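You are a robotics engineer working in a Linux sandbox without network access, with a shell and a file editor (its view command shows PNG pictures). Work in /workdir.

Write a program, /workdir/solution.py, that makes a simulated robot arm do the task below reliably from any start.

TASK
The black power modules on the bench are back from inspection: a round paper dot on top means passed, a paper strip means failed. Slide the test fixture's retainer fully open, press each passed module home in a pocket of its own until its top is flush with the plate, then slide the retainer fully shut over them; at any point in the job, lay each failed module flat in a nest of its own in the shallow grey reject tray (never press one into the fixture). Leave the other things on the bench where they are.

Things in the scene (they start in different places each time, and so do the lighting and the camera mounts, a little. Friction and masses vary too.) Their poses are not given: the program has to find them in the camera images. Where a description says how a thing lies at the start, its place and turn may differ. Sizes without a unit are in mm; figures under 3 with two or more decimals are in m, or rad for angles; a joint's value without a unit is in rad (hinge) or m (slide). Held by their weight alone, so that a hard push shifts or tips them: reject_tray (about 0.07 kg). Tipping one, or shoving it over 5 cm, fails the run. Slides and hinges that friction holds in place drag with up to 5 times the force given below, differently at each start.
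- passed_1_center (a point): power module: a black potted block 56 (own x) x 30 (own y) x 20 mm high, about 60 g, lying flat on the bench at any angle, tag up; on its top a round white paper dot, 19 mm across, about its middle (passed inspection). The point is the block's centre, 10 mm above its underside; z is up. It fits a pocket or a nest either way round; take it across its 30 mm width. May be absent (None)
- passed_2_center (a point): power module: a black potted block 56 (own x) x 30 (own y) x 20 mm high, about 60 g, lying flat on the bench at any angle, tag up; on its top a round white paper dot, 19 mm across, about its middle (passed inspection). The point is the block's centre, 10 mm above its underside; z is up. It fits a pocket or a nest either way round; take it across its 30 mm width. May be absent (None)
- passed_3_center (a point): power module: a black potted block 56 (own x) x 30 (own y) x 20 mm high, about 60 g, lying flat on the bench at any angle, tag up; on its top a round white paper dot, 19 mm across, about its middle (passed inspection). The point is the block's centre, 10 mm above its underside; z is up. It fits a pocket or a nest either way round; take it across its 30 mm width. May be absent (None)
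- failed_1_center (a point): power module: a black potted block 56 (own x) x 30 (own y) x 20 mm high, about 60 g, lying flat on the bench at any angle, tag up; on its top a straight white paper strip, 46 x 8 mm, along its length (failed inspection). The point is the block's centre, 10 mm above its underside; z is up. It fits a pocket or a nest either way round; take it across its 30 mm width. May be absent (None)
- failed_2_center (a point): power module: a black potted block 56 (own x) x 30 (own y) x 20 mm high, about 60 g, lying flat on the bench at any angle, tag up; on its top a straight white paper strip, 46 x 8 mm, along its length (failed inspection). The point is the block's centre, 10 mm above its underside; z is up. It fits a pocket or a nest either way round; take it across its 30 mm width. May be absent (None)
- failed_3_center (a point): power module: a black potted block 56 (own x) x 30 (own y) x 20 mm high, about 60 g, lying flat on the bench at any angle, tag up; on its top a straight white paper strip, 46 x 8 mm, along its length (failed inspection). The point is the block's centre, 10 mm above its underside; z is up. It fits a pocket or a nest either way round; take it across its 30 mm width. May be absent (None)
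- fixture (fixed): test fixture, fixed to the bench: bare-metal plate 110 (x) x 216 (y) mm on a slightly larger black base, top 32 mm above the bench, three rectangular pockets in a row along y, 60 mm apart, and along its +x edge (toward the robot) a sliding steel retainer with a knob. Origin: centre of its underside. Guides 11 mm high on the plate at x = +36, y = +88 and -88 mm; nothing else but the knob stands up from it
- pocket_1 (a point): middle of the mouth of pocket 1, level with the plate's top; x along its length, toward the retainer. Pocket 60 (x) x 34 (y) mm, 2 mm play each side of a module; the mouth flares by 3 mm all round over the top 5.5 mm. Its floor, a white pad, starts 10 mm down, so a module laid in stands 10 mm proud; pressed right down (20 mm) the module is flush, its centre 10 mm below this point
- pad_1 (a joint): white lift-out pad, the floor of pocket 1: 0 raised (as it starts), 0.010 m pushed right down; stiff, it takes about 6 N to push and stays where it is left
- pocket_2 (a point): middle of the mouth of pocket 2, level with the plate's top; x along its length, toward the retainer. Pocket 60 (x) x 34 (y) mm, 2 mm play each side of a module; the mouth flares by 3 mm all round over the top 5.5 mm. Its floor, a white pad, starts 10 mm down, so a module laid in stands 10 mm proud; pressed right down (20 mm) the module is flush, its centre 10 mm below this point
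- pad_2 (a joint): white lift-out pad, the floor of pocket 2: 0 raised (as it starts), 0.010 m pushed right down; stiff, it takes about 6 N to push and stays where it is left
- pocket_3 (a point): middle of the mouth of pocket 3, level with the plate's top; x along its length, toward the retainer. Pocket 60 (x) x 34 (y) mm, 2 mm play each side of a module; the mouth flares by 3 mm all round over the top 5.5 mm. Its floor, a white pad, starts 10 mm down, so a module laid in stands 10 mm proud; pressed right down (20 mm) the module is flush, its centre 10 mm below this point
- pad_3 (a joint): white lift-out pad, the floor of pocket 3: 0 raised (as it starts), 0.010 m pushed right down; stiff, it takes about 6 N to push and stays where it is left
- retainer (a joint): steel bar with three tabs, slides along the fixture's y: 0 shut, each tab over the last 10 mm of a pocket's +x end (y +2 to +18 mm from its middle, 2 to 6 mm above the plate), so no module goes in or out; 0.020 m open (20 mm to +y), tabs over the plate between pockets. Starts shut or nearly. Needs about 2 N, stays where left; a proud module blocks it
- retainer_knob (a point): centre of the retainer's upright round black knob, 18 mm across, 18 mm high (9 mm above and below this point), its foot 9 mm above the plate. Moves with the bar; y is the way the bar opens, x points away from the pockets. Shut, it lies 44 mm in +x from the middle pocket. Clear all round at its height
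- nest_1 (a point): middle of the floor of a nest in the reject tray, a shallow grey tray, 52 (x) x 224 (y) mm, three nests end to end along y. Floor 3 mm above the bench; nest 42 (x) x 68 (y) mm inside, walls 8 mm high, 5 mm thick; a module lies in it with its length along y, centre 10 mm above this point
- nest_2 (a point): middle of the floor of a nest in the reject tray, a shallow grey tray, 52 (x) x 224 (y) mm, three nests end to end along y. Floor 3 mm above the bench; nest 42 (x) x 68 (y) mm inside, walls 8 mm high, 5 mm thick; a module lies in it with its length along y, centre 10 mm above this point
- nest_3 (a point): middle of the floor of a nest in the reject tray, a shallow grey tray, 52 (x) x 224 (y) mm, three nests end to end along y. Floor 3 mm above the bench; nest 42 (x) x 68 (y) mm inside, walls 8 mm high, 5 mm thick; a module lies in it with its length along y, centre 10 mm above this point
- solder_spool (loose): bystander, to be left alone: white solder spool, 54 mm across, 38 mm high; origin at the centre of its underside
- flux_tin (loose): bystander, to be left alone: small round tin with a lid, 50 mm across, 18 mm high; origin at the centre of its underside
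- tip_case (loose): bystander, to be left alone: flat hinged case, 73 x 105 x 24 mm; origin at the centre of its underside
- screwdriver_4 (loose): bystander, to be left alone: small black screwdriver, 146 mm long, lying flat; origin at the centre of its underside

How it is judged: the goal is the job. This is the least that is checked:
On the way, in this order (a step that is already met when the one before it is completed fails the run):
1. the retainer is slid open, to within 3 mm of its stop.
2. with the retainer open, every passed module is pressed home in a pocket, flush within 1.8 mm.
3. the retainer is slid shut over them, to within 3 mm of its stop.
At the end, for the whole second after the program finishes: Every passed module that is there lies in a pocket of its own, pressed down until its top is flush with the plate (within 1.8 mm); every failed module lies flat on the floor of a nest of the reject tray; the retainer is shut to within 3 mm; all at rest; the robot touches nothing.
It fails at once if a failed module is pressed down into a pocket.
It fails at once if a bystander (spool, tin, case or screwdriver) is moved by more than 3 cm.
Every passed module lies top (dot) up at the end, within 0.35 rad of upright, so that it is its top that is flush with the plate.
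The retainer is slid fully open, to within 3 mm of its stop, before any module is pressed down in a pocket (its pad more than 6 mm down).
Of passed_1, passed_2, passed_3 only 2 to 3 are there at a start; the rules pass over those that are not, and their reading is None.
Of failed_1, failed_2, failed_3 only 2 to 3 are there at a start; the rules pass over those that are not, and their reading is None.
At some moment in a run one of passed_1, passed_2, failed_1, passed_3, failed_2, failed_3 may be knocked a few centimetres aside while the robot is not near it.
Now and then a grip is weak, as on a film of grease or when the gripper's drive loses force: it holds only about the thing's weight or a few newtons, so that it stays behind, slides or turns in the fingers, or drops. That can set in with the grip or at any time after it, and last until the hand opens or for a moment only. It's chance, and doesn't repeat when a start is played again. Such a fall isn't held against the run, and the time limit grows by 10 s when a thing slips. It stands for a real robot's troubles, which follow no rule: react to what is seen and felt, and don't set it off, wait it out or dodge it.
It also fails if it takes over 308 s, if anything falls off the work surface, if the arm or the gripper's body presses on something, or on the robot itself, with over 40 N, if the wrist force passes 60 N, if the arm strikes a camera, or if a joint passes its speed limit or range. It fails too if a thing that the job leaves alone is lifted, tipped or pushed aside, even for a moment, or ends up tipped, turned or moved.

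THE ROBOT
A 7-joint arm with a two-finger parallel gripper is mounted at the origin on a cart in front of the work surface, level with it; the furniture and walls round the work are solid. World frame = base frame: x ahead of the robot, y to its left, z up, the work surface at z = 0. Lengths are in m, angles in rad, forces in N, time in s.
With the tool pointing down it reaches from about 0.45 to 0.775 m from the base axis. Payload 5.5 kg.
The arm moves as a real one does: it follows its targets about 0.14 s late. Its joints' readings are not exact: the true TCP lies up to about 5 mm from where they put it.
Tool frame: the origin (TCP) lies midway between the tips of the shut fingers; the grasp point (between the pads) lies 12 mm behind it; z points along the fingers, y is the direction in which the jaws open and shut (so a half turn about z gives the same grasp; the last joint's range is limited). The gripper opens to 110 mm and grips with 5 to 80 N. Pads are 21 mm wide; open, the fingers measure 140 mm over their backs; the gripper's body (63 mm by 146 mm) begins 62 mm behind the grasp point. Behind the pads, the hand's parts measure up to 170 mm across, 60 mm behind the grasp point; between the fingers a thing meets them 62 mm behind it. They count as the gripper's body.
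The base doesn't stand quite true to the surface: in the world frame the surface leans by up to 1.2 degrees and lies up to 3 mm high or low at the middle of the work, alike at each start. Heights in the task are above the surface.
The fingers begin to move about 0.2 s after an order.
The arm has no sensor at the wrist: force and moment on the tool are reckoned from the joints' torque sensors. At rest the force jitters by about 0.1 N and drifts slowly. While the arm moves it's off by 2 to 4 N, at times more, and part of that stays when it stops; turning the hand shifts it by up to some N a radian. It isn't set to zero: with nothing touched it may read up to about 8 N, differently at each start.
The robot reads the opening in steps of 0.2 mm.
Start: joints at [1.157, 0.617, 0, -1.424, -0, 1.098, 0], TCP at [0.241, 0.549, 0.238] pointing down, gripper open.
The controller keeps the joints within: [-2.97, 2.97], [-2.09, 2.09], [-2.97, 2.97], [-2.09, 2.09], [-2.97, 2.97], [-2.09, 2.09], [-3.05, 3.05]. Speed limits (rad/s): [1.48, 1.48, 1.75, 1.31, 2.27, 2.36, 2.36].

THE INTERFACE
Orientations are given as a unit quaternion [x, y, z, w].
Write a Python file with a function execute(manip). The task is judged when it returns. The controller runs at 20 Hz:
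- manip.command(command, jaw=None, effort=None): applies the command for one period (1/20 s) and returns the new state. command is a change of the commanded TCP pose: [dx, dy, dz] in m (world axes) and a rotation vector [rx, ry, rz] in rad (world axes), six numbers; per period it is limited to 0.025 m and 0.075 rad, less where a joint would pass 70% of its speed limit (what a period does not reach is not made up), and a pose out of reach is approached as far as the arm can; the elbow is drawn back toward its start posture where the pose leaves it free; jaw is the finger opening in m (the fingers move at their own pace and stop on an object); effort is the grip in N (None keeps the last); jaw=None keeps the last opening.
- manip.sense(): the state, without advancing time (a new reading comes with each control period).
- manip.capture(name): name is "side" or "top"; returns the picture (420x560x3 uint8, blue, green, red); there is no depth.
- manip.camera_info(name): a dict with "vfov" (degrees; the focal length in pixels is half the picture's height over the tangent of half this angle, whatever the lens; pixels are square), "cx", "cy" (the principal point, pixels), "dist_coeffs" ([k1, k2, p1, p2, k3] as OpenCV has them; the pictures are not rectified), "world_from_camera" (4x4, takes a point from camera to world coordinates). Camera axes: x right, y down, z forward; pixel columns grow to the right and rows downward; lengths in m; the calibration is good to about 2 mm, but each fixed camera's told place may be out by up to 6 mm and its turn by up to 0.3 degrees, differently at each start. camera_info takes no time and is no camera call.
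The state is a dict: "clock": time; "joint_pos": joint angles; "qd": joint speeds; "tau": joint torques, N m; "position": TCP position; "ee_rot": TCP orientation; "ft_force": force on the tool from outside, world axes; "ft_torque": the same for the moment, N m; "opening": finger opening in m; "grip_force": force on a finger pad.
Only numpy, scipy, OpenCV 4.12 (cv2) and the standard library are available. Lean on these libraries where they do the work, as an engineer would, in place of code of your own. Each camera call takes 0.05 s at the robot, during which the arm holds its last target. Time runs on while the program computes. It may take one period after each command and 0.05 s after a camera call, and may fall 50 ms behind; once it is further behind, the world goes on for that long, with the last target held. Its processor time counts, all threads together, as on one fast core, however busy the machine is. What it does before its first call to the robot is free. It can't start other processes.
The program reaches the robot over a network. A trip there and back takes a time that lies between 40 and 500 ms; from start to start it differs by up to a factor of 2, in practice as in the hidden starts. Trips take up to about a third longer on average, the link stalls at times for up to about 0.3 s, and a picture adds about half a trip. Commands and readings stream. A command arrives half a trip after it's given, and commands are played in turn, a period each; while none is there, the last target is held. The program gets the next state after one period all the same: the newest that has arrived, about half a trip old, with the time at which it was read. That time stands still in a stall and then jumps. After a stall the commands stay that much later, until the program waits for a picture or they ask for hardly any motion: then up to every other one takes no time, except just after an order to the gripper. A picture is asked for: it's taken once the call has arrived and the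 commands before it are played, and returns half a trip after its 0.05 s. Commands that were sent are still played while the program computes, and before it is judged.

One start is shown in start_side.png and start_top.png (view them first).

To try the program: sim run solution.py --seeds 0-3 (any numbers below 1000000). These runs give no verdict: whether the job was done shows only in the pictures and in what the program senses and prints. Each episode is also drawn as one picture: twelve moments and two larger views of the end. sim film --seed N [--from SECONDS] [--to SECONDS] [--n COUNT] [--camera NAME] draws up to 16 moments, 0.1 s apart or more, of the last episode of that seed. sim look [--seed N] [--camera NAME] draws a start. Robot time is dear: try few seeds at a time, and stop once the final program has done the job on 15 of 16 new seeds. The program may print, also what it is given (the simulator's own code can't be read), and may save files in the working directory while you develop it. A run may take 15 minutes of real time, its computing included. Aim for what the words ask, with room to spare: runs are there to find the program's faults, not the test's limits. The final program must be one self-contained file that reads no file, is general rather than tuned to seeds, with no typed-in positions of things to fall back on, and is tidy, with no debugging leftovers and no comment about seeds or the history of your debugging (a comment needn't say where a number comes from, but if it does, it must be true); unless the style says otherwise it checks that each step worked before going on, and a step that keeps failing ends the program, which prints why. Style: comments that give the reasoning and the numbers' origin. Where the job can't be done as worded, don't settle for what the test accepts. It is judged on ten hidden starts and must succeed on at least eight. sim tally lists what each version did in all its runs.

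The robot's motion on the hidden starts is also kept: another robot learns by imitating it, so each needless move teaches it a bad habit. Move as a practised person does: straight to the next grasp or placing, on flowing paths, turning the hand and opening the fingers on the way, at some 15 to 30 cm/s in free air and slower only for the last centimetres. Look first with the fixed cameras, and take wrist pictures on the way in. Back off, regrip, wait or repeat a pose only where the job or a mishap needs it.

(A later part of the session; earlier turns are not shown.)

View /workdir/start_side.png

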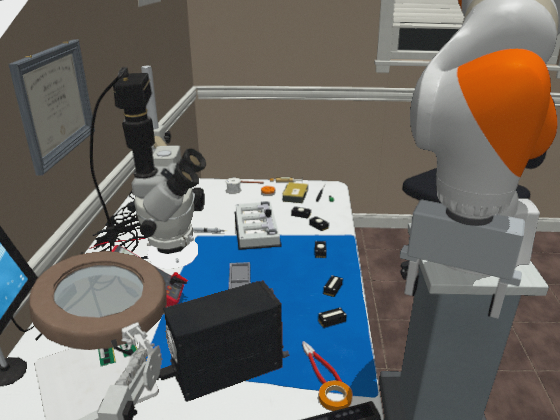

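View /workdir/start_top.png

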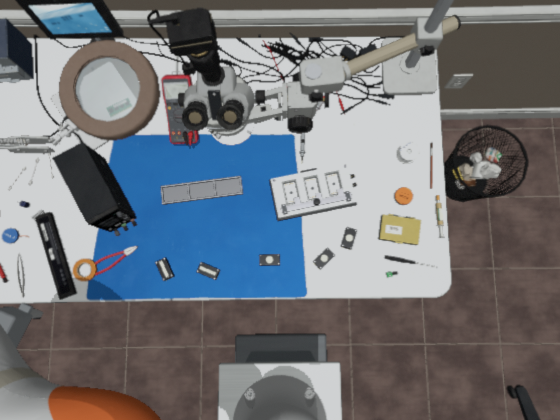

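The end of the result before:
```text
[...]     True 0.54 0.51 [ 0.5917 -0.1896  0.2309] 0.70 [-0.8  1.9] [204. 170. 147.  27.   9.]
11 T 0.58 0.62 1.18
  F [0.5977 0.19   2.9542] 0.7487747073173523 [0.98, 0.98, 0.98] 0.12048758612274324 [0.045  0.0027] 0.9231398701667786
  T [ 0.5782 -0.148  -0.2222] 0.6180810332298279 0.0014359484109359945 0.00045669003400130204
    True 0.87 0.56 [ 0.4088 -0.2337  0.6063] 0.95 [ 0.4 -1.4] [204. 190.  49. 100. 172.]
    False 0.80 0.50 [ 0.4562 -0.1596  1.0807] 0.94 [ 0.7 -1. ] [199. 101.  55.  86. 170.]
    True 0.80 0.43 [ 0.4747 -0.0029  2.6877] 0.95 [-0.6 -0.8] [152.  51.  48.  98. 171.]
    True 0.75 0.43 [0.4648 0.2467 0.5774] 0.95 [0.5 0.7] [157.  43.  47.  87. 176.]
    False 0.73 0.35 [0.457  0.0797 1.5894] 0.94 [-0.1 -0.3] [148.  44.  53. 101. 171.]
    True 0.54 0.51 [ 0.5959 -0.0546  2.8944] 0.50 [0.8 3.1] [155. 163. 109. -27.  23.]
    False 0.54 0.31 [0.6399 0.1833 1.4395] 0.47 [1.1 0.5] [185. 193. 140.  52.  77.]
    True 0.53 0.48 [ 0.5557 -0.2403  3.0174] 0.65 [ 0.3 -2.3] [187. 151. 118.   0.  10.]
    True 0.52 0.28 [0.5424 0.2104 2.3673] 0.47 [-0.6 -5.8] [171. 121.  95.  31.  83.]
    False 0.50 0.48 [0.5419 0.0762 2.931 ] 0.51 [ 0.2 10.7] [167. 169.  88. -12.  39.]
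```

```bash
cd /workdir; cat vis.py > exp1.py; cat >> exp1.py <<'E'
import pickle
from scipy.spatial.transform import Rotation as Rot
def down(yaw): return Rot.from_euler('z',yaw)*Rot.from_euler('x',np.pi)
class A:
    def __init__(s,m):
        s.m=m; s.s=m.sense(); s.p=s.s['position'].copy(); s.R=Rot.from_quat(s.s['ee_rot']); s.log=[]; s.tag=''; s.pics={}
    def step(s,p,R,jaw=None,eff=None):
        s.s=s.m.command(np.r_[p-s.p,(R*s.R.inv()).as_rotvec()],jaw,eff); s.p=p.copy(); s.R=R
        s.log.append(dict(s.s,cmd=p.copy(),tag=s.tag))
    def go(s,p,R=None,v=0.2,jaw=None,eff=None):
        p=np.array(p,float);R=s.R if R is None else R; p0,R0=s.p,s.R; rv=(R*R0.inv()).as_rotvec()
        n=int(max(np.linalg.norm(p-p0)/v*1.5,np.linalg.norm(rv)/0.8,0.2)*20)
        for i in range(1,n+1):
            u=i/n;u=u*u*(3-2*u); s.step(p0+(p-p0)*u,Rot.from_rotvec(rv*u)*R0,jaw,eff)
    def wait(s,n,jaw=None,eff=None):
        for _ in range(n): s.step(s.p,s.R,jaw,eff)
    def push(s,d,v,F,maxd):
        d=np.array(d,float);f0=s.s['ft_force'];x=0
        while x<maxd and -(s.s['ft_force']-f0)@d<F: s.step(s.p+d*v/20,s.R); x+=v/20
    def pic(s,n): s.pics[n]=(s.m.capture('top'),s.m.capture('side'))
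def execute(m):
    a=A(m); cam=Camera(m.camera_info('top')); im=m.capture('top')
    fx,_,_,_,kn,_=find_fixture(cam,im); print(fx,kn)
    k=to_world(fx,[KNOB_X,kn[1]]); R=down(fx[2]); ex,ey=np.r_[rot2(fx[2])[:,0],0],np.r_[rot2(fx[2])[:,1],0]
    a.tag='go';a.go([.45,.2,.2],R,jaw=0.05); a.go([*k,0.1]); a.go([*k,0.047],v=0.08); a.wait(20); a.pic('knob')
    a.tag='close';a.wait(30,0.0,15)
    a.tag='slide';a.push(ey,0.008,20,0.035); a.wait(20); a.pic('open')
    a.tag='release';a.wait(30,0.05)
    a.tag='back';a.go(a.p-ey*0.003)
    a.tag='turn';a.go(a.p,down(fx[2]+np.pi/2)); a.wait(15)
    a.tag='close2';a.wait(30,0.0,10)
    a.tag='release2';a.wait(20,0.05)
    a.go(a.p+[0,0,.03]); a.tag='plate'
    q=to_world(fx,[-.005,0.03]); a.go([*q,0.05],down(fx[2]+np.pi/2),jaw=0.0,eff=30); a.wait(20); a.push([0,0,-1],0.005,20,0.03); a.wait(20); a.go(a.p+[0,0,.06])
    q=to_world(fx,[-.0,0.0]); a.tag='pad'; a.go([*q,0.08],R);a.go([*q,0.032],R); a.wait(20); a.push([0,0,-1],0.005,38,0.03); a.wait(20); a.go(a.p+[0,0,.08]); a.pic('pad')
    ms=[x[3] for x in find_modules(cam,im) if x[4]>.85]; tr=find_tray(cam,im)[0]
    for j,q0 in enumerate([(.42,-.2),(.43,.05),(.42,.25),(.70,.0),(.69,-.2),(.54,.27)]):
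        c=[np.array(q0)+[dx,dy] for dx in (0,.02,-.01) for dy in (0,.03,-.03)]
        c=[q for q in c if all(np.linalg.norm(q-x[:2])>.055 for x in ms) and np.any(abs(to_local(fx,q))>[.085,.14]) and np.any(abs(to_local(tr,q))>[.05,.135])]
        if not c: continue
        q=c[0]; a.tag='move'; a.go([*q,.09],down(np.pi)); a.go([*q,.014]); a.tag='bench%d'%j; a.wait(15); a.push([0,0,-1],0.006,10,0.03); a.wait(12); a.tag='move';a.go(a.p+[0,0,.09])
    pickle.dump(dict(log=a.log,pics=a.pics,fx=fx,kn=kn),open('data/e1_%d.pkl'%(cam.eye[0]*1e6),'wb'))
E
sim run exp1.py --seeds 0-1; ls data pics
```

```text
seed 0: stopped at 24.72 s: the force at the wrist passed 60 N (24.72 s, 0.3 s of it while the program computed)
  peaks (forces smoothed over 0.04 s; joint_speed as a share of its limit): {'wrist_N': 61.31, 'joint_speed': 0.43}
  printed:
    [0.62016667 0.20383333 2.94522624] [0.04459319 0.00470618]
seed 1: stopped at 28.64 s: the force at the wrist passed 60 N (28.64 s, 0.29 s of it while the program computed)
  peaks (forces smoothed over 0.04 s; joint_speed as a share of its limit): {'wrist_N': 60.01, 'joint_speed': 0.45}
  printed:
    [ 0.57916667 -0.146      -2.9615988 ] [0.0454314  0.00228059]
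seed 0 drawn, picture: /workdir/pics/film_16_0.png
seed 1 drawn, picture: /workdir/pics/film_16_1.png
2 run
data:
s0.pkl
s1.pkl
s10.pkl
s11.pkl
s2.pkl
s3.pkl
s4.pkl
s5.pkl
s6.pkl
s7.pkl
s8.pkl
s9.pkl

pics:
film_16_0.png
film_16_1.png
```

View /workdir/pics/film_16_0.png

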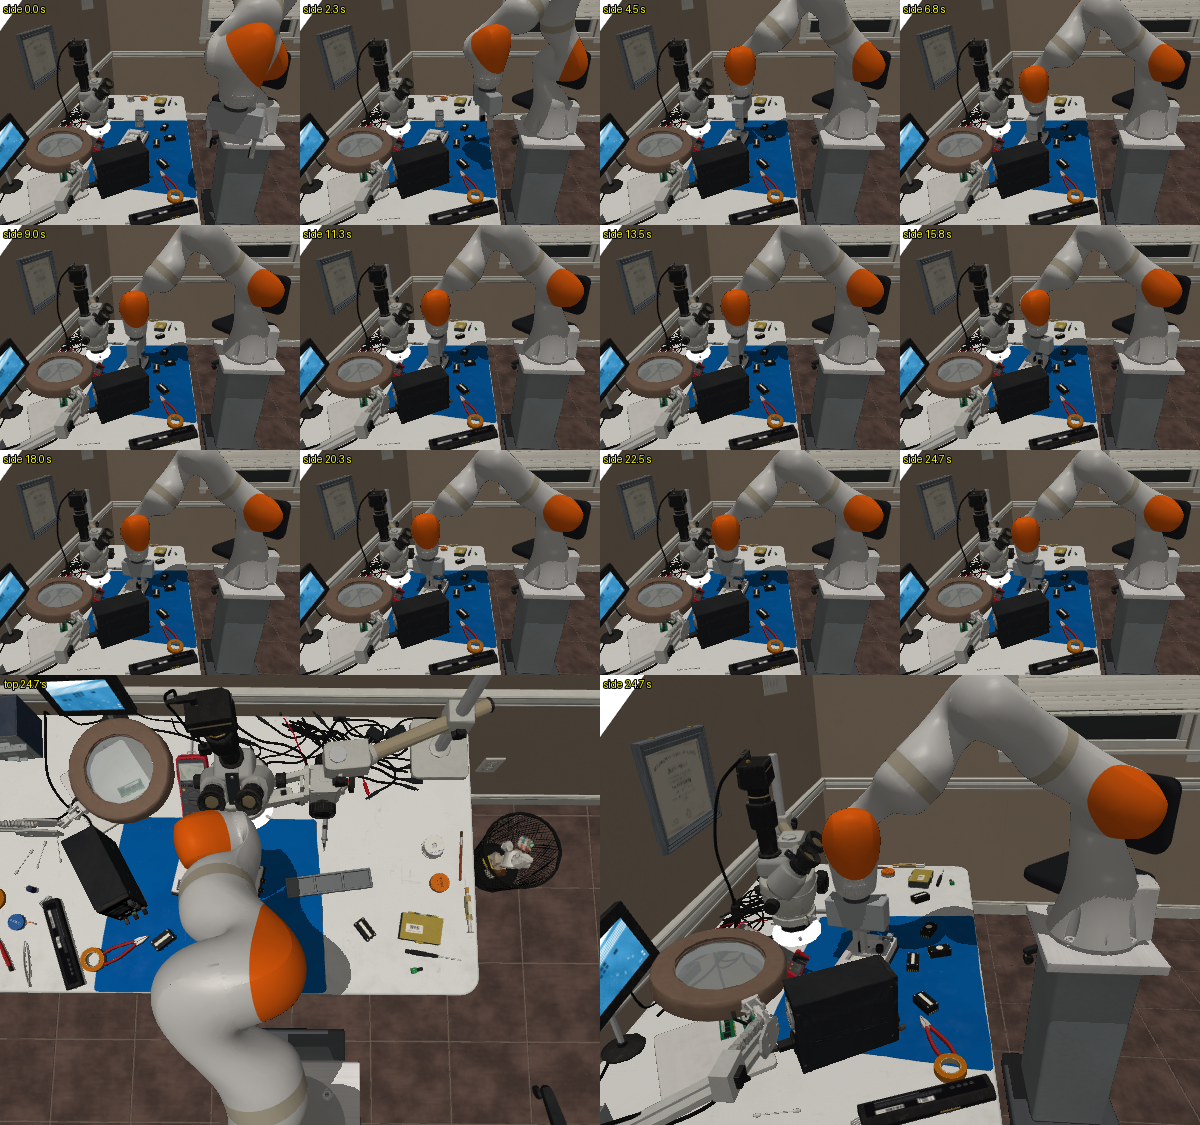

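```bash
cd /workdir; python3 - <<'E'
s=open('exp1.py').read()
s=s.replace("a.push([0,0,-1],0.005,20,0.03)","a.push([0,0,-1],0.003,6,0.03)").replace("a.push([0,0,-1],0.005,38,0.03)","a.push([0,0,-1],0.002,33,0.03)").replace("a.push([0,0,-1],0.006,10,0.03)","a.push([0,0,-1],0.003,6,0.03)").replace("[*q,0.05]","[*q,0.044]").replace("[*q,.014]","[*q,.011]")
s=s.replace("def execute(m):\n    a=A(m);","def execute(m):\n    a=A(m)\n    try: run(a,m)\n    finally: a.dump()\ndef run(a,m):\n    pass;")
s=s.replace("    def pic(","    def dump(s): pickle.dump(dict(log=s.log,pics=s.pics),open('data/e1_%d.pkl'%(s.m.camera_info('top')['world_from_camera'][0,3]*1e6),'wb'))\n    def pic(")
s=s[:s.index("    pickle.dump(dict(log=a.log")]
# pad last
i=s.index("    q=to_world(fx,[-.0,0.0])"); j=s.index("    ms=[x[3]")
s=s[:i]+s[j:]+"    a.dump()\n"+s[i:j]
open('exp1.py','w').write(s)
E
sim run exp1.py --seeds 0-1; ls data
cat > pl.py <<'E'
import pickle,sys,numpy as np
np.set_printoptions(precision=2,suppress=True,linewidth=200,floatmode='fixed')
L=pickle.load(open(sys.argv[1],'rb'))['log']
for tag in sys.argv[2:]:
    tag,a,b,c=(tag.split(':')+['','',''])[:4]
    for l in [l for l in L if l['tag']==tag][slice(*[int(x) if x else None for x in (a,b,c)])]:
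        print(tag,'%.2f'%l['clock'],l['cmd']*1e3,(l['position']-l['cmd'])*1e3,l['ft_force'],l['ft_torque']*100,'%.1f %.1f'%(l['opening']*1e3,l['grip_force']))
E
python3 pl.py data/e1_333625.pkl go:::6 close:::2 slide:::2 release:::2 close2:::2 release2:::2 plate:-50::2
```

```text
seed 0: stopped at 36.69 s: the force at the wrist passed 60 N (36.69 s, 1.15 s of it while the program computed)
  peaks (forces smoothed over 0.04 s; joint_speed as a share of its limit): {'wrist_N': 61.33, 'joint_speed': 0.43}
  printed:
    [0.62016667 0.20383333 2.94522624] [0.04459319 0.00470618]
seed 1: stopped at 74.81 s: the force at the wrist passed 60 N (74.81 s, 1.19 s of it while the program computed)
  peaks (forces smoothed over 0.04 s; joint_speed as a share of its limit): {'wrist_N': 60.98, 'joint_speed': 0.48}
  printed:
    [ 0.57916667 -0.146      -2.9615988 ] [0.0454314  0.00228059]
seed 0 drawn, picture: /workdir/pics/film_18_0.png
seed 1 drawn, picture: /workdir/pics/film_18_1.png
2 run
e1_333479.pkl
s0.pkl
s1.pkl
s10.pkl
s11.pkl
s2.pkl
s3.pkl
s4.pkl
s5.pkl
s6.pkl
s7.pkl
s8.pkl
s9.pkl
Traceback (most recent call last):
  File "/workdir/pl.py", line 3, in <module>
    L=pickle.load(open(sys.argv[1],'rb'))['log']
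                  ~~~~^^^^^^^^^^^^^^^^^^
FileNotFoundError: [Errno 2] No such file or directory: 'data/e1_333625.pkl'
```

```bash
cd /workdir; python3 pl.py data/e1_333479.pkl go:::6 close:::2 slide:::2 release:::2 close2:::2 release2:::2 plate:-65:-20:2; for i in 0 1 2 3 4 5; do python3 pl.py data/e1_333479.pkl bench$i:-20::2; done
```

View /workdir/pics/film_18_0.png

```text
go 0.41 [241.42 549.10 237.47] [-0.16  0.28  0.03] [-0.41 -2.95 -0.66] [-3.27 -3.61 13.73] 110.6 0.0
go 0.71 [248.87 536.63 236.14] [-5.66  9.36  0.95] [-1.07 -2.60 -1.52] [ 3.17 -3.77 11.67] 84.6 0.0
go 1.01 [265.66 508.54 233.12] [-11.60  19.50   2.08] [-2.07 -0.91  0.08] [-1.15  6.89 -3.68] 50.0 0.0
go 1.31 [289.40 468.81 228.86] [-15.90  26.81   2.88] [-0.97 -0.26  1.26] [-5.82 10.86 -1.47] 50.0 0.0
go 1.61 [317.70 421.43 223.77] [-19.02  32.18   3.47] [ 1.37 -3.08 -1.36] [ -8.55 -16.51  10.11] 50.0 0.0
go 1.91 [348.20 370.40 218.29] [-23.12  39.11   4.20] [-1.36 -3.57  0.29] [-10.13   5.24  22.14] 50.0 0.0
go 2.21 [378.49 319.69 212.85] [-22.82  38.67   4.16] [-1.65 -2.73 -1.84] [-2.67 -9.87 17.04] 50.0 0.0
go 2.51 [406.20 273.31 207.87] [-20.74  35.11   3.77] [-4.38 -1.36 -1.89] [-1.45 -3.72  3.51] 50.0 0.0
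go 2.81 [428.94 235.24 203.78] [-16.84  28.49   3.07] [-3.20 -1.50 -1.24] [-3.71 -2.54  8.18] 50.0 0.0
go 3.11 [444.34 209.48 201.02] [-11.14  18.82   2.03] [-4.09 -2.09 -1.06] [-6.94  1.07 15.00] 50.0 0.0
go 3.41 [450.00 200.00 200.00] [-3.61  6.08  0.65] [-4.53 -2.17  0.11] [-7.50 12.36 17.69] 50.0 0.0
go 3.71 [452.76 188.61 196.80] [-2.53 10.34  2.89] [-3.16  0.04 -1.90] [ 0.48 -8.28  6.25] 50.0 0.0
go 4.01 [460.19 157.95 188.19] [-5.88 24.49  6.87] [-4.87 -0.49 -0.89] [-0.97  5.27 13.22] 50.0 0.0
go 4.31 [471.01 113.27 175.65] [-8.32 34.88  9.79] [-4.12 -0.73 -1.32] [-1.73 -0.64 12.13] 50.0 0.0
go 4.61 [483.96  59.84 160.64] [-9.79 41.25 11.58] [-4.87 -2.17  0.59] [-3.51 17.40 24.69] 50.0 0.0
go 4.91 [497.76   2.89 144.65] [-10.32  43.62  12.25] [-4.35 -2.92 -0.07] [-7.06 10.88 29.44] 50.0 0.0
go 5.21 [511.13 -52.30 129.15] [-9.93 41.95 11.79] [-2.87 -0.84  0.67] [-0.61 11.69  8.92] 50.0 0.0
go 5.50 [ 522.80 -100.48  115.62] [-8.94 37.67 10.59] [-4.32 -2.96 -0.55] [-8.63  6.31 26.13] 50.0 0.0
go 5.81 [ 531.51 -136.39  105.54] [-6.28 26.53  7.50] [-4.04 -3.95 -0.75] [-11.94   6.25  34.19] 50.0 0.0
go 6.11 [ 535.96 -154.79  100.37] [-3.07 12.77  3.59] [-4.25 -2.05 -1.26] [-8.06  0.71 17.30] 50.0 0.0
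go 6.41 [ 536.29 -156.12   93.94] [-0.17  0.64  6.14] [-6.49 -1.79 -0.61] [-6.46  9.68 17.78] 50.0 0.0
go 6.71 [ 536.29 -156.12   71.41] [ 0.07 -0.02 17.71] [-4.88 -1.34  0.75] [-3.37 15.10 15.51] 50.0 0.0
go 7.01 [ 536.29 -156.12   50.55] [ 0.03 -0.01 15.16] [-1.79 -2.01  0.50] [-3.56 10.83 18.40] 50.0 0.0
go 7.31 [ 536.29 -156.12   47.00] [-0.05  0.02  1.70] [-4.64 -3.11 -0.34] [-6.79 13.47 29.30] 50.0 0.0
go 7.61 [ 536.29 -156.12   47.00] [-0.00  0.01  0.01] [-4.96 -3.26  0.44] [-7.52 16.15 31.94] 50.0 0.0
go 7.91 [ 536.29 -156.12   47.00] [0.01 0.01 0.01] [-4.80 -3.37  0.44] [-7.72 17.33 31.12] 50.0 0.0
close 8.48 [ 536.29 -156.12   47.00] [-0.00 -0.05  0.01] [-4.79 -3.43  0.75] [-7.95 17.78 32.40] 50.0 0.0
close 8.59 [ 536.29 -156.12   47.00] [ 0.00  0.02 -0.00] [-4.84 -3.40  0.68] [-7.35 17.26 32.71] 50.0 0.0
close 8.69 [ 536.29 -156.12   47.00] [ 0.01  0.01 -0.00] [-4.94 -3.53  0.68] [-7.76 18.35 32.98] 50.0 0.0
close 8.79 [ 536.29 -156.12   47.00] [ 0.22 -0.68  0.07] [ -2.75 -35.16  -6.98] [-599.00  -55.55   16.53] 29.3 15.1
close 8.89 [ 536.29 -156.12   47.00] [ 0.45 -2.24  0.13] [  0.94 -32.53 -10.52] [-568.12  -95.44   21.55] 26.2 15.0
close 8.98 [ 536.29 -156.12   47.00] [ 0.46 -2.28  0.12] [  0.81 -32.34 -10.42] [-567.84  -95.19   22.54] 26.2 15.0
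close 9.09 [ 536.29 -156.12   47.00] [ 0.45 -2.27  0.12] [  0.81 -32.41 -10.33] [-567.33  -96.26   21.77] 26.2 15.0
close 9.19 [ 536.29 -156.12   47.00] [ 0.45 -2.29  0.11] [  0.82 -32.43 -10.20] [-568.36  -95.41   22.11] 26.2 15.0
close 9.29 [ 536.29 -156.12   47.00] [ 0.44 -2.27  0.11] [  0.77 -32.31 -10.24] [-568.78  -95.08   21.77] 26.2 15.0
close 9.39 [ 536.29 -156.12   47.00] [ 0.44 -2.27  0.11] [  0.78 -32.37 -10.13] [-567.42  -94.59   21.90] 26.2 15.0
close 9.49 [ 536.29 -156.12   47.00] [ 0.45 -2.27  0.12] [  0.82 -32.37 -10.14] [-567.04  -95.54   21.53] 26.2 15.0
close 9.59 [ 536.29 -156.12   47.00] [ 0.45 -2.28  0.12] [  0.83 -32.38 -10.05] [-568.28  -94.09   21.32] 26.2 15.0
close 9.69 [ 536.29 -156.12   47.00] [ 0.45 -2.27  0.12] [  0.86 -32.34  -9.95] [-568.56  -93.90   21.47] 26.2 15.0
close 9.79 [ 536.29 -156.12   47.00] [ 0.45 -2.29  0.12] [  0.79 -32.39  -9.95] [-568.03  -93.35   22.01] 26.2 15.0
close 9.89 [ 536.29 -156.12   47.00] [ 0.45 -2.27  0.12] [  0.79 -32.40  -9.84] [-568.02  -93.77   20.97] 26.2 15.0
slide 9.99 [ 536.36 -156.51   47.00] [ 0.39 -1.88  0.13] [  0.66 -32.45  -9.87] [-568.66  -92.85   22.67] 26.2 15.0
slide 10.09 [ 536.50 -157.30   47.00] [ 0.25 -1.13  0.13] [  0.64 -32.24  -9.78] [-568.74  -91.51   21.96] 26.2 15.0
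slide 10.19 [ 536.64 -158.09   47.00] [ 0.16 -0.81  0.12] [  0.98 -32.37  -9.31] [-570.96  -85.58   20.25] 25.1 15.0
slide 10.29 [ 536.79 -158.88   47.00] [ 0.15 -0.75  0.13] [  0.92 -32.65  -9.64] [-572.40  -89.95   20.93] 23.6 15.0
slide 10.39 [ 536.93 -159.66   47.00] [ 0.14 -0.74  0.13] [  0.94 -32.72  -9.45] [-573.74  -88.79   22.11] 22.2 15.0
slide 10.49 [ 537.07 -160.45   47.00] [ 0.14 -0.75  0.13] [  1.33 -32.10  -8.70] [-573.32  -83.97   17.06] 20.5 15.0
slide 10.59 [ 537.22 -161.24   47.00] [ 0.15 -0.75  0.15] [  1.42 -32.00  -9.17] [-573.86  -88.07   15.09] 19.0 15.0
slide 10.69 [ 537.36 -162.02   47.00] [ 0.13 -0.73  0.14] [  0.90 -27.91  -8.59] [-490.26  -83.59   17.94] 17.5 15.0
slide 10.79 [ 537.50 -162.81   47.00] [ 0.02 -0.12  0.11] [ -0.47 -20.69  -4.86] [-350.73  -49.23   20.27] 17.5 15.0
slide 10.89 [ 537.65 -163.60   47.00] [-0.09  0.49  0.09] [ -1.79 -12.62  -1.64] [-198.60  -19.42   20.85] 17.5 15.0
slide 10.99 [ 537.72 -163.99   47.00] [-0.12  0.71  0.07] [-3.40 -4.72  1.35] [-44.84  10.65  21.89] 17.5 15.0
slide 11.09 [ 537.72 -163.99   47.00] [-0.08  0.50  0.04] [-4.68  0.06  3.61] [45.46 33.54 21.20] 17.5 15.0
slide 11.19 [ 537.72 -163.99   47.00] [-0.04  0.25  0.04] [-4.64 -0.17  3.54] [43.04 33.57 21.87] 17.5 15.0
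slide 11.29 [ 537.72 -163.99   47.00] [-0.03  0.20  0.04] [-4.71 -0.48  3.38] [43.10 33.00 24.29] 17.5 15.0
slide 11.39 [ 537.72 -163.99   47.00] [-0.02  0.18  0.04] [-4.70 -0.39  3.46] [42.75 33.95 23.55] 17.5 15.0
slide 11.49 [ 537.72 -163.99   47.00] [-0.02  0.19  0.05] [-4.75 -0.42  3.50] [41.98 33.83 24.17] 17.5 15.0
slide 11.59 [ 537.72 -163.99   47.00] [-0.03  0.16  0.04] [-4.73 -0.47  3.40] [41.75 33.31 23.87] 17.5 15.0
slide 11.69 [ 537.72 -163.99   47.00] [-0.02  0.17  0.05] [-4.75 -0.46  3.51] [41.40 33.13 24.69] 17.5 15.0
slide 11.79 [ 537.72 -163.99   47.00] [-0.02  0.17  0.05] [-4.73 -0.48  3.44] [41.68 32.68 24.66] 17.5 15.0
slide 11.89 [ 537.72 -163.99   47.00] [-0.02  0.17  0.04] [-4.66 -0.53  3.47] [40.41 32.61 23.72] 17.5 15.0
release 12.25 [ 537.72 -163.99   47.00] [-0.03  0.10  0.05] [-4.93 -1.41  3.44] [23.38 37.22 23.90] 17.5 15.0
release 12.35 [ 537.72 -163.99   47.00] [-0.03  0.10  0.05] [-4.95 -1.47  3.52] [23.14 37.68 24.07] 17.5 15.0
release 12.45 [ 537.72 -163.99   47.00] [-0.04  0.09  0.05] [-4.94 -1.43  3.51] [24.50 36.93 24.24] 17.5 15.0
release 12.54 [ 537.72 -163.99   47.00] [0.02 0.02 0.01] [-3.65 -2.67  0.51] [-6.62 14.01 24.76] 39.0 0.0
release 12.65 [ 537.72 -163.99   47.00] [ 0.00  0.01 -0.00] [-3.71 -2.48  0.74] [-4.97 14.65 23.00] 49.0 0.0
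release 12.75 [ 537.72 -163.99   47.00] [0.01 0.01 0.00] [-3.77 -2.51  0.68] [-5.56 15.82 24.03] 49.8 0.0
release 12.85 [ 537.72 -163.99   47.00] [ 0.01 -0.01  0.00] [-3.69 -2.45  0.72] [-4.95 15.37 22.73] 50.0 0.0
release 12.95 [ 537.72 -163.99   47.00] [ 0.00 -0.00  0.01] [-3.77 -2.46  0.81] [-4.79 15.43 24.25] 50.0 0.0
release 13.05 [ 537.72 -163.99   47.00] [ 0.01 -0.00  0.01] [-3.75 -2.51  0.71] [-5.59 14.95 24.29] 50.0 0.0
release 13.15 [ 537.72 -163.99   47.00] [0.00 0.02 0.01] [-3.77 -2.54  0.73] [-5.20 15.75 23.58] 50.0 0.0
release 13.25 [ 537.72 -163.99   47.00] [ 0.02 -0.01  0.01] [-3.74 -2.49  0.75] [-4.92 14.81 23.83] 50.0 0.0
release 13.35 [ 537.72 -163.99   47.00] [ 0.00  0.01 -0.00] [-3.71 -2.48  0.77] [-5.29 15.43 24.82] 50.0 0.0
release 13.45 [ 537.72 -163.99   47.00] [ 0.01 -0.01  0.01] [-3.69 -2.54  0.71] [-5.47 16.35 23.64] 50.0 0.0
release 13.55 [ 537.72 -163.99   47.00] [-0.00  0.01  0.00] [-3.70 -2.48  0.80] [-6.23 15.78 23.51] 50.0 0.0
release 13.65 [ 537.72 -163.99   47.00] [ 0.00 -0.01  0.00] [-3.66 -2.49  0.68] [-5.94 15.87 24.86] 50.0 0.0
close2 16.65 [ 537.18 -161.04   47.00] [-0.00  0.00  0.01] [-1.04 -0.56 -0.66] [ 4.40  1.68 -8.81] 50.0 0.0
close2 16.75 [ 537.18 -161.04   47.00] [-0.00  0.01  0.00] [-1.15 -0.60 -0.58] [ 3.64  2.46 -8.60] 50.0 0.0
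close2 16.85 [ 537.18 -161.04   47.00] [-0.00 -0.01  0.00] [-1.15 -0.57 -0.59] [ 3.34  1.92 -8.50] 50.0 0.0
close2 16.95 [ 537.18 -161.04   47.00] [-0.01  0.01  0.00] [-1.24 -0.63 -0.64] [ 3.56  2.03 -9.44] 38.4 0.0
close2 17.04 [ 537.18 -161.04   47.00] [1.23 0.22 0.20] [ 19.61   2.88 -14.63] [  60.89 -378.95    0.19] 20.0 9.9
close2 17.15 [ 537.18 -161.04   47.00] [1.51 0.32 0.16] [ 19.13   2.49 -14.09] [  60.18 -374.97   -0.57] 19.4 9.9
close2 17.25 [ 537.18 -161.04   47.00] [1.52 0.32 0.17] [ 19.07   2.72 -14.14] [  63.27 -373.65    0.23] 19.4 9.9
close2 17.35 [ 537.18 -161.04   47.00] [1.51 0.33 0.16] [ 19.04   2.89 -14.21] [  67.96 -373.11    0.92] 19.6 9.9
close2 17.45 [ 537.18 -161.04   47.00] [1.49 0.34 0.15] [ 18.99   3.10 -14.22] [  71.53 -372.25    1.54] 19.6 9.9
close2 17.55 [ 537.18 -161.04   47.00] [1.49 0.34 0.16] [ 18.97   3.19 -14.29] [  74.78 -371.17    0.99] 19.6 9.9
close2 17.65 [ 537.18 -161.04   47.00] [1.50 0.38 0.15] [ 18.93   3.36 -14.39] [  77.60 -370.82    0.72] 19.6 9.9
close2 17.75 [ 537.18 -161.04   47.00] [1.48 0.36 0.14] [ 18.96   3.59 -14.35] [  80.99 -369.78    0.80] 19.6 9.9
close2 17.85 [ 537.18 -161.04   47.00] [1.47 0.39 0.14] [ 18.92   3.81 -14.37] [  83.59 -370.00    1.25] 19.6 9.9
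close2 17.95 [ 537.18 -161.04   47.00] [1.46 0.39 0.14] [ 18.85   3.97 -14.51] [  86.44 -368.84    2.15] 19.6 9.9
close2 18.04 [ 537.18 -161.04   47.00] [1.46 0.41 0.13] [ 18.78   4.08 -14.55] [  88.50 -368.97    1.18] 19.6 9.9
release2 18.15 [ 537.18 -161.04   47.00] [1.46 0.41 0.13] [ 18.81   4.18 -14.57] [  91.04 -367.94    1.18] 19.6 9.9
release2 18.25 [ 537.18 -161.04   47.00] [1.46 0.41 0.12] [ 18.82   4.21 -14.51] [  93.35 -367.32    2.41] 19.6 9.9
release2 18.35 [ 537.18 -161.04   47.00] [1.44 0.43 0.12] [ 18.79   4.31 -14.56] [  94.47 -367.10    1.98] 19.6 9.9
release2 18.45 [ 537.18 -161.04   47.00] [0.34 0.20 0.03] [-1.80 -0.81 -0.78] [ 1.91  6.92 -9.48] 31.2 0.0
release2 18.55 [ 537.18 -161.04   47.00] [0.01 0.01 0.00] [-0.99 -0.41 -0.73] [ 4.27  2.52 -8.19] 47.7 0.0
release2 18.65 [ 537.18 -161.04   47.00] [-0.01  0.00 -0.00] [-0.91 -0.41 -0.80] [ 5.22  1.61 -7.03] 49.8 0.0
release2 18.75 [ 537.18 -161.04   47.00] [ 0.00 -0.01  0.01] [-0.86 -0.51 -0.76] [ 5.23  1.57 -6.62] 50.0 0.0
release2 18.85 [ 537.18 -161.04   47.00] [0.01 0.01 0.01] [-0.83 -0.50 -0.68] [ 4.95  1.54 -6.67] 50.0 0.0
release2 18.95 [ 537.18 -161.04   47.00] [0.01 0.00 0.01] [-0.82 -0.56 -0.80] [ 4.50  1.21 -6.22] 50.0 0.0
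release2 19.05 [ 537.18 -161.04   47.00] [0.01 0.00 0.01] [-0.84 -0.57 -0.72] [ 4.56  2.17 -6.77] 50.0 0.0
release2 19.15 [ 537.18 -161.04   51.69] [-0.01  0.01 -4.69] [-0.88 -0.69 -0.76] [ 3.74  1.64 -6.86] 50.0 0.0
release2 19.25 [ 537.18 -161.04   72.31] [ -0.01  -0.00 -25.27] [-0.62 -0.72 -1.38] [ 4.11 -0.36 -6.45] 50.0 0.0
plate 22.40 [ 589.46 -174.62   39.05] [0.00 0.01 0.69] [ 1.57 -0.87 -0.37] [-0.41 -4.67 15.01] 0.4 0.0
plate 22.50 [ 589.46 -174.62   38.75] [-0.01  0.01  0.68] [ 1.52 -0.92 -0.24] [ 0.12 -4.41 13.51] 0.4 0.0
plate 22.60 [ 589.46 -174.62   38.45] [0.01 0.01 0.69] [ 1.33 -0.57 -0.07] [-1.21 -3.03 12.20] 0.4 0.0
plate 22.70 [ 589.46 -174.62   38.15] [0.00 0.00 0.69] [ 1.44 -0.53 -0.06] [ 0.40 -4.11 12.99] 0.4 0.0
plate 22.80 [ 589.46 -174.62   37.85] [0.01 0.00 0.70] [ 1.64 -0.48  0.00] [-1.21 -4.83 14.09] 0.4 0.0
plate 22.90 [ 589.46 -174.62   37.55] [0.00 0.00 0.69] [ 1.90 -0.36  0.18] [-2.06 -5.21 15.23] 0.4 0.0
plate 23.00 [ 589.46 -174.62   37.25] [0.01 0.01 0.70] [ 1.47 -0.18  0.34] [-3.18 -3.53 12.75] 0.4 0.0
plate 23.10 [ 589.46 -174.62   36.95] [ 0.01 -0.00  0.69] [1.48 0.27 0.61] [-3.77 -2.96 12.46] 0.4 0.0
plate 23.20 [ 589.46 -174.62   36.65] [-0.01  0.00  0.68] [1.69 0.36 0.61] [-3.24 -4.13 13.84] 0.4 0.0
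plate 23.30 [ 589.46 -174.62   36.35] [0.02 0.00 0.71] [1.79 0.18 0.70] [-5.90 -4.58 15.04] 0.4 0.0
plate 23.40 [ 589.46 -174.62   36.05] [-0.00 -0.00  0.69] [ 1.78 -0.02  0.42] [-3.50 -3.54 14.22] 0.4 0.0
plate 23.50 [ 589.46 -174.62   35.75] [ 0.00 -0.01  0.69] [1.75 0.37 0.71] [-4.67 -3.98 14.76] 0.4 0.0
plate 23.60 [ 589.46 -174.62   35.45] [0.01 0.00 0.70] [1.92 0.46 0.46] [-3.13 -3.73 15.82] 0.4 0.0
plate 23.70 [ 589.46 -174.62   35.15] [-0.00 -0.02  0.69] [2.22 0.45 0.47] [-2.73 -5.33 17.59] 0.4 0.0
plate 23.80 [ 589.46 -174.62   34.85] [0.01 0.01 0.70] [2.13 0.27 0.42] [-1.73 -5.37 18.18] 0.4 0.0
plate 23.90 [ 589.46 -174.62   34.55] [0.00 0.01 0.71] [2.32 0.17 0.22] [-2.56 -6.02 18.99] 0.4 0.0
plate 24.00 [ 589.46 -174.62   34.25] [0.01 0.01 0.69] [2.30 0.46 0.24] [-0.66 -5.80 18.67] 0.4 0.0
plate 24.10 [ 589.46 -174.62   33.95] [-0.00  0.01  0.69] [1.78 0.00 1.00] [ 1.27 -4.87 16.38] 0.4 0.6
plate 24.20 [ 589.46 -174.62   33.80] [0.03 0.01 0.71] [-1.46  1.25 10.89] [17.42 51.52 16.48] 0.4 5.4
plate 24.30 [ 589.46 -174.62   33.80] [ 0.05 -0.01  0.63] [-4.63  2.19 19.75] [ 32.88 105.02  14.74] 0.4 9.8
plate 24.40 [ 589.46 -174.62   33.80] [ 0.05 -0.01  0.60] [-6.05  2.70 23.12] [ 40.34 130.28  14.96] 0.4 11.6
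plate 24.50 [ 589.46 -174.62   33.80] [ 0.06 -0.00  0.60] [-6.35  2.80 23.65] [ 42.25 135.32  14.55] 0.4 11.8
plate 24.60 [ 589.46 -174.62   33.80] [0.06 0.01 0.60] [-6.39  2.78 23.67] [ 43.16 135.93  15.21] 0.4 11.9
bench0 34.78 [ 420.00 -170.00   -3.40] [0.01 0.01 0.69] [-5.90 -2.72  0.48] [-5.14 18.38 35.63] 0.4 0.0
bench0 34.88 [ 420.00 -170.00   -3.70] [0.00 0.01 0.69] [-5.66 -2.56  0.35] [-4.87 16.77 33.03] 0.4 0.0
bench0 34.98 [ 420.00 -170.00   -4.00] [0.01 0.00 0.69] [-5.56 -2.78  0.63] [-5.09 19.99 35.46] 0.4 0.0
bench0 35.08 [ 420.00 -170.00   -4.30] [ 0.01 -0.00  0.70] [-6.32 -2.46  4.87] [ 0.50 29.33 34.26] 0.4 2.1
bench0 35.18 [ 420.00 -170.00   -4.45] [ 0.02 -0.00  0.73] [-10.35  -1.01  24.01] [29.43 97.82 34.21] 0.4 11.6
bench0 35.28 [ 420.00 -170.00   -4.45] [ 0.02 -0.01  0.63] [-14.05   0.34  41.56] [ 57.05 162.30  35.02] 0.4 20.4
bench0 35.38 [ 420.00 -170.00   -4.45] [ 0.03 -0.04  0.61] [-15.80   0.69  48.27] [ 64.07 193.58  35.07] 0.4 23.8
bench0 35.48 [ 420.00 -170.00   -4.45] [ 0.01 -0.09  0.61] [-16.52  -0.10  49.36] [ 48.85 208.27  34.94] 0.4 24.4
bench0 35.58 [ 420.00 -170.00   -4.45] [ 0.01 -0.09  0.60] [-16.61  -0.12  49.64] [ 48.18 209.12  35.73] 0.4 24.5
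bench0 35.68 [ 420.00 -170.00   -4.45] [ 0.01 -0.10  0.60] [-16.66  -0.10  49.70] [ 48.81 209.23  34.97] 0.4 24.5
bench2 44.93 [420.00 250.00  -1.30] [ 0.00 -0.01  0.89] [-5.04 -2.40 -1.33] [-9.49  3.08 30.66] 0.4 0.0
bench2 45.03 [420.00 250.00  -1.60] [-0.01  0.01  0.89] [-5.04 -2.48 -1.29] [-8.87  2.22 31.52] 0.4 0.0
bench2 45.13 [420.00 250.00  -1.90] [0.01 0.01 0.89] [-5.17 -2.67 -1.38] [-10.19   2.40  33.53] 0.4 0.0
bench2 45.23 [420.00 250.00  -2.20] [-0.01  0.02  0.92] [-6.14 -3.11  4.12] [-18.71  17.09  32.41] 0.4 2.7
bench2 45.33 [420.00 250.00  -2.35] [0.01 0.01 0.96] [-10.07  -5.37  22.29] [-62.96  83.49  30.23] 0.4 11.8
bench2 45.43 [420.00 250.00  -2.35] [0.01 0.02 0.90] [-13.39  -7.38  38.25] [-102.22  144.99   28.14] 0.4 19.8
bench2 45.53 [420.00 250.00  -2.35] [0.04 0.01 0.84] [-16.52  -9.21  52.10] [-140.13  198.54   28.43] 0.4 26.8
bench2 45.63 [420.00 250.00  -2.35] [0.05 0.00 0.83] [-17.36  -9.72  55.12] [-150.33  213.97   28.46] 0.4 28.3
bench2 45.73 [420.00 250.00  -2.35] [0.04 0.02 0.82] [-17.48  -9.91  55.53] [-152.66  216.42   28.88] 0.4 28.6
bench2 45.83 [420.00 250.00  -2.35] [0.03 0.02 0.82] [-17.49  -9.90  55.67] [-154.15  217.96   28.06] 0.4 28.6
bench3 52.58 [700.00   0.00   5.15] [0.01 0.00 0.63] [-5.04 -2.28  0.83] [-3.10 19.14 30.49] 0.4 0.0
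bench3 52.68 [700.00   0.00   4.85] [0.00 0.01 0.59] [-5.19 -2.11  0.90] [-2.57 19.70 28.01] 0.4 0.0
bench3 52.78 [700.00   0.00   4.55] [-0.01 -0.00  0.58] [-5.14 -1.96  0.77] [-2.69 19.73 27.58] 0.4 0.0
bench3 52.88 [700.00   0.00   4.25] [0.01 0.01 0.63] [-7.00 -1.90  5.42] [-1.01 49.72 28.20] 0.4 2.4
bench3 52.98 [700.00   0.00   4.10] [0.03 0.01 0.72] [-10.11  -1.93  12.77] [ -0.67 106.77  27.81] 0.4 6.1
bench3 53.08 [700.00   0.00   4.10] [0.04 0.00 0.67] [-13.01  -1.92  19.35] [ -1.18 161.12  28.07] 0.4 9.4
bench3 53.18 [700.00   0.00   4.10] [0.04 0.01 0.65] [-13.83  -1.86  20.87] [ -0.18 176.13  26.88] 0.4 10.1
bench3 53.28 [700.00   0.00   4.10] [0.05 0.01 0.66] [-13.94  -1.82  21.05] [ -0.54 179.67  28.40] 0.4 10.2
bench3 53.38 [700.00   0.00   4.10] [0.05 0.02 0.67] [-14.03  -1.85  21.12] [  0.02 180.46  27.16] 0.4 10.2
bench3 53.48 [700.00   0.00   4.10] [0.05 0.01 0.66] [-14.06  -1.80  21.17] [  0.19 180.21  28.10] 0.4 10.2
bench4 59.68 [ 690.00 -200.00    2.90] [0.01 0.01 0.60] [-3.46 -1.15 -1.35] [-5.21 -3.01 17.27] 0.4 0.0
bench4 59.78 [ 690.00 -200.00    2.60] [ 0.00 -0.00  0.59] [-3.77 -1.04 -1.41] [-5.50 -1.11 16.99] 0.4 0.0
bench4 59.88 [ 690.00 -200.00    2.30] [-0.01 -0.01  0.58] [-3.40 -1.17 -1.64] [-6.62 -4.60 17.93] 0.4 0.0
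bench4 59.98 [ 690.00 -200.00    2.00] [0.02 0.01 0.71] [-5.95 -0.59  4.96] [ 6.99 39.22 18.73] 0.4 3.3
bench4 60.08 [ 690.00 -200.00    1.85] [ 0.03 -0.01  0.79] [-9.20  0.27 11.80] [24.21 93.82 19.92] 0.4 6.8
bench4 60.18 [ 690.00 -200.00    1.85] [0.03 0.00 0.74] [-11.83   0.92  18.02] [ 39.15 144.84  21.15] 0.4 9.9
bench4 60.28 [ 690.00 -200.00    1.85] [ 0.05 -0.01  0.73] [-12.66   1.13  19.32] [ 44.45 158.18  21.62] 0.4 10.6
bench4 60.38 [ 690.00 -200.00    1.85] [ 0.03 -0.01  0.71] [-12.76   1.16  19.49] [ 44.05 161.03  21.65] 0.4 10.7
bench4 60.48 [ 690.00 -200.00    1.85] [ 0.03 -0.00  0.71] [-12.84   1.11  19.59] [ 44.41 162.50  21.65] 0.4 10.7
bench4 60.58 [ 690.00 -200.00    1.85] [ 0.04 -0.03  0.72] [-12.84   1.11  19.57] [ 44.38 162.43  21.13] 0.4 10.7
bench5 69.33 [540.00 270.00   1.85] [-0.01  0.00  0.59] [-5.62 -3.17  0.48] [-6.48 17.49 38.90] 0.4 0.0
bench5 69.43 [540.00 270.00   1.55] [-0.00  0.01  0.59] [-6.09 -3.17  0.92] [-6.11 22.96 39.70] 0.4 0.0
bench5 69.53 [540.00 270.00   1.25] [-0.02  0.00  0.58] [-5.91 -3.16  0.70] [-5.76 21.46 39.36] 0.4 0.0
bench5 69.63 [540.00 270.00   0.95] [-0.01  0.01  0.60] [-6.10 -3.31  1.12] [-6.72 20.92 40.73] 0.4 0.3
bench5 69.73 [540.00 270.00   0.80] [0.01 0.01 0.63] [-9.72 -5.19 13.35] [-41.25  84.98  40.09] 0.4 6.5
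bench5 69.83 [540.00 270.00   0.80] [0.03 0.03 0.57] [-12.67  -6.63  22.26] [-70.30 135.42  38.52] 0.4 11.0
bench5 69.93 [540.00 270.00   0.80] [0.02 0.02 0.56] [-13.48  -6.97  24.30] [-77.21 150.24  38.96] 0.4 12.0
bench5 70.03 [540.00 270.00   0.80] [0.03 0.02 0.56] [-13.55  -7.03  24.57] [-79.00 152.36  38.61] 0.4 12.1
bench5 70.13 [540.00 270.00   0.80] [0.02 0.02 0.56] [-13.57  -7.10  24.68] [-79.44 153.36  38.90] 0.4 12.1
bench5 70.23 [540.00 270.00   0.80] [0.02 0.01 0.55] [-13.59  -7.05  24.64] [-79.06 153.14  39.48] 0.4 12.2
```

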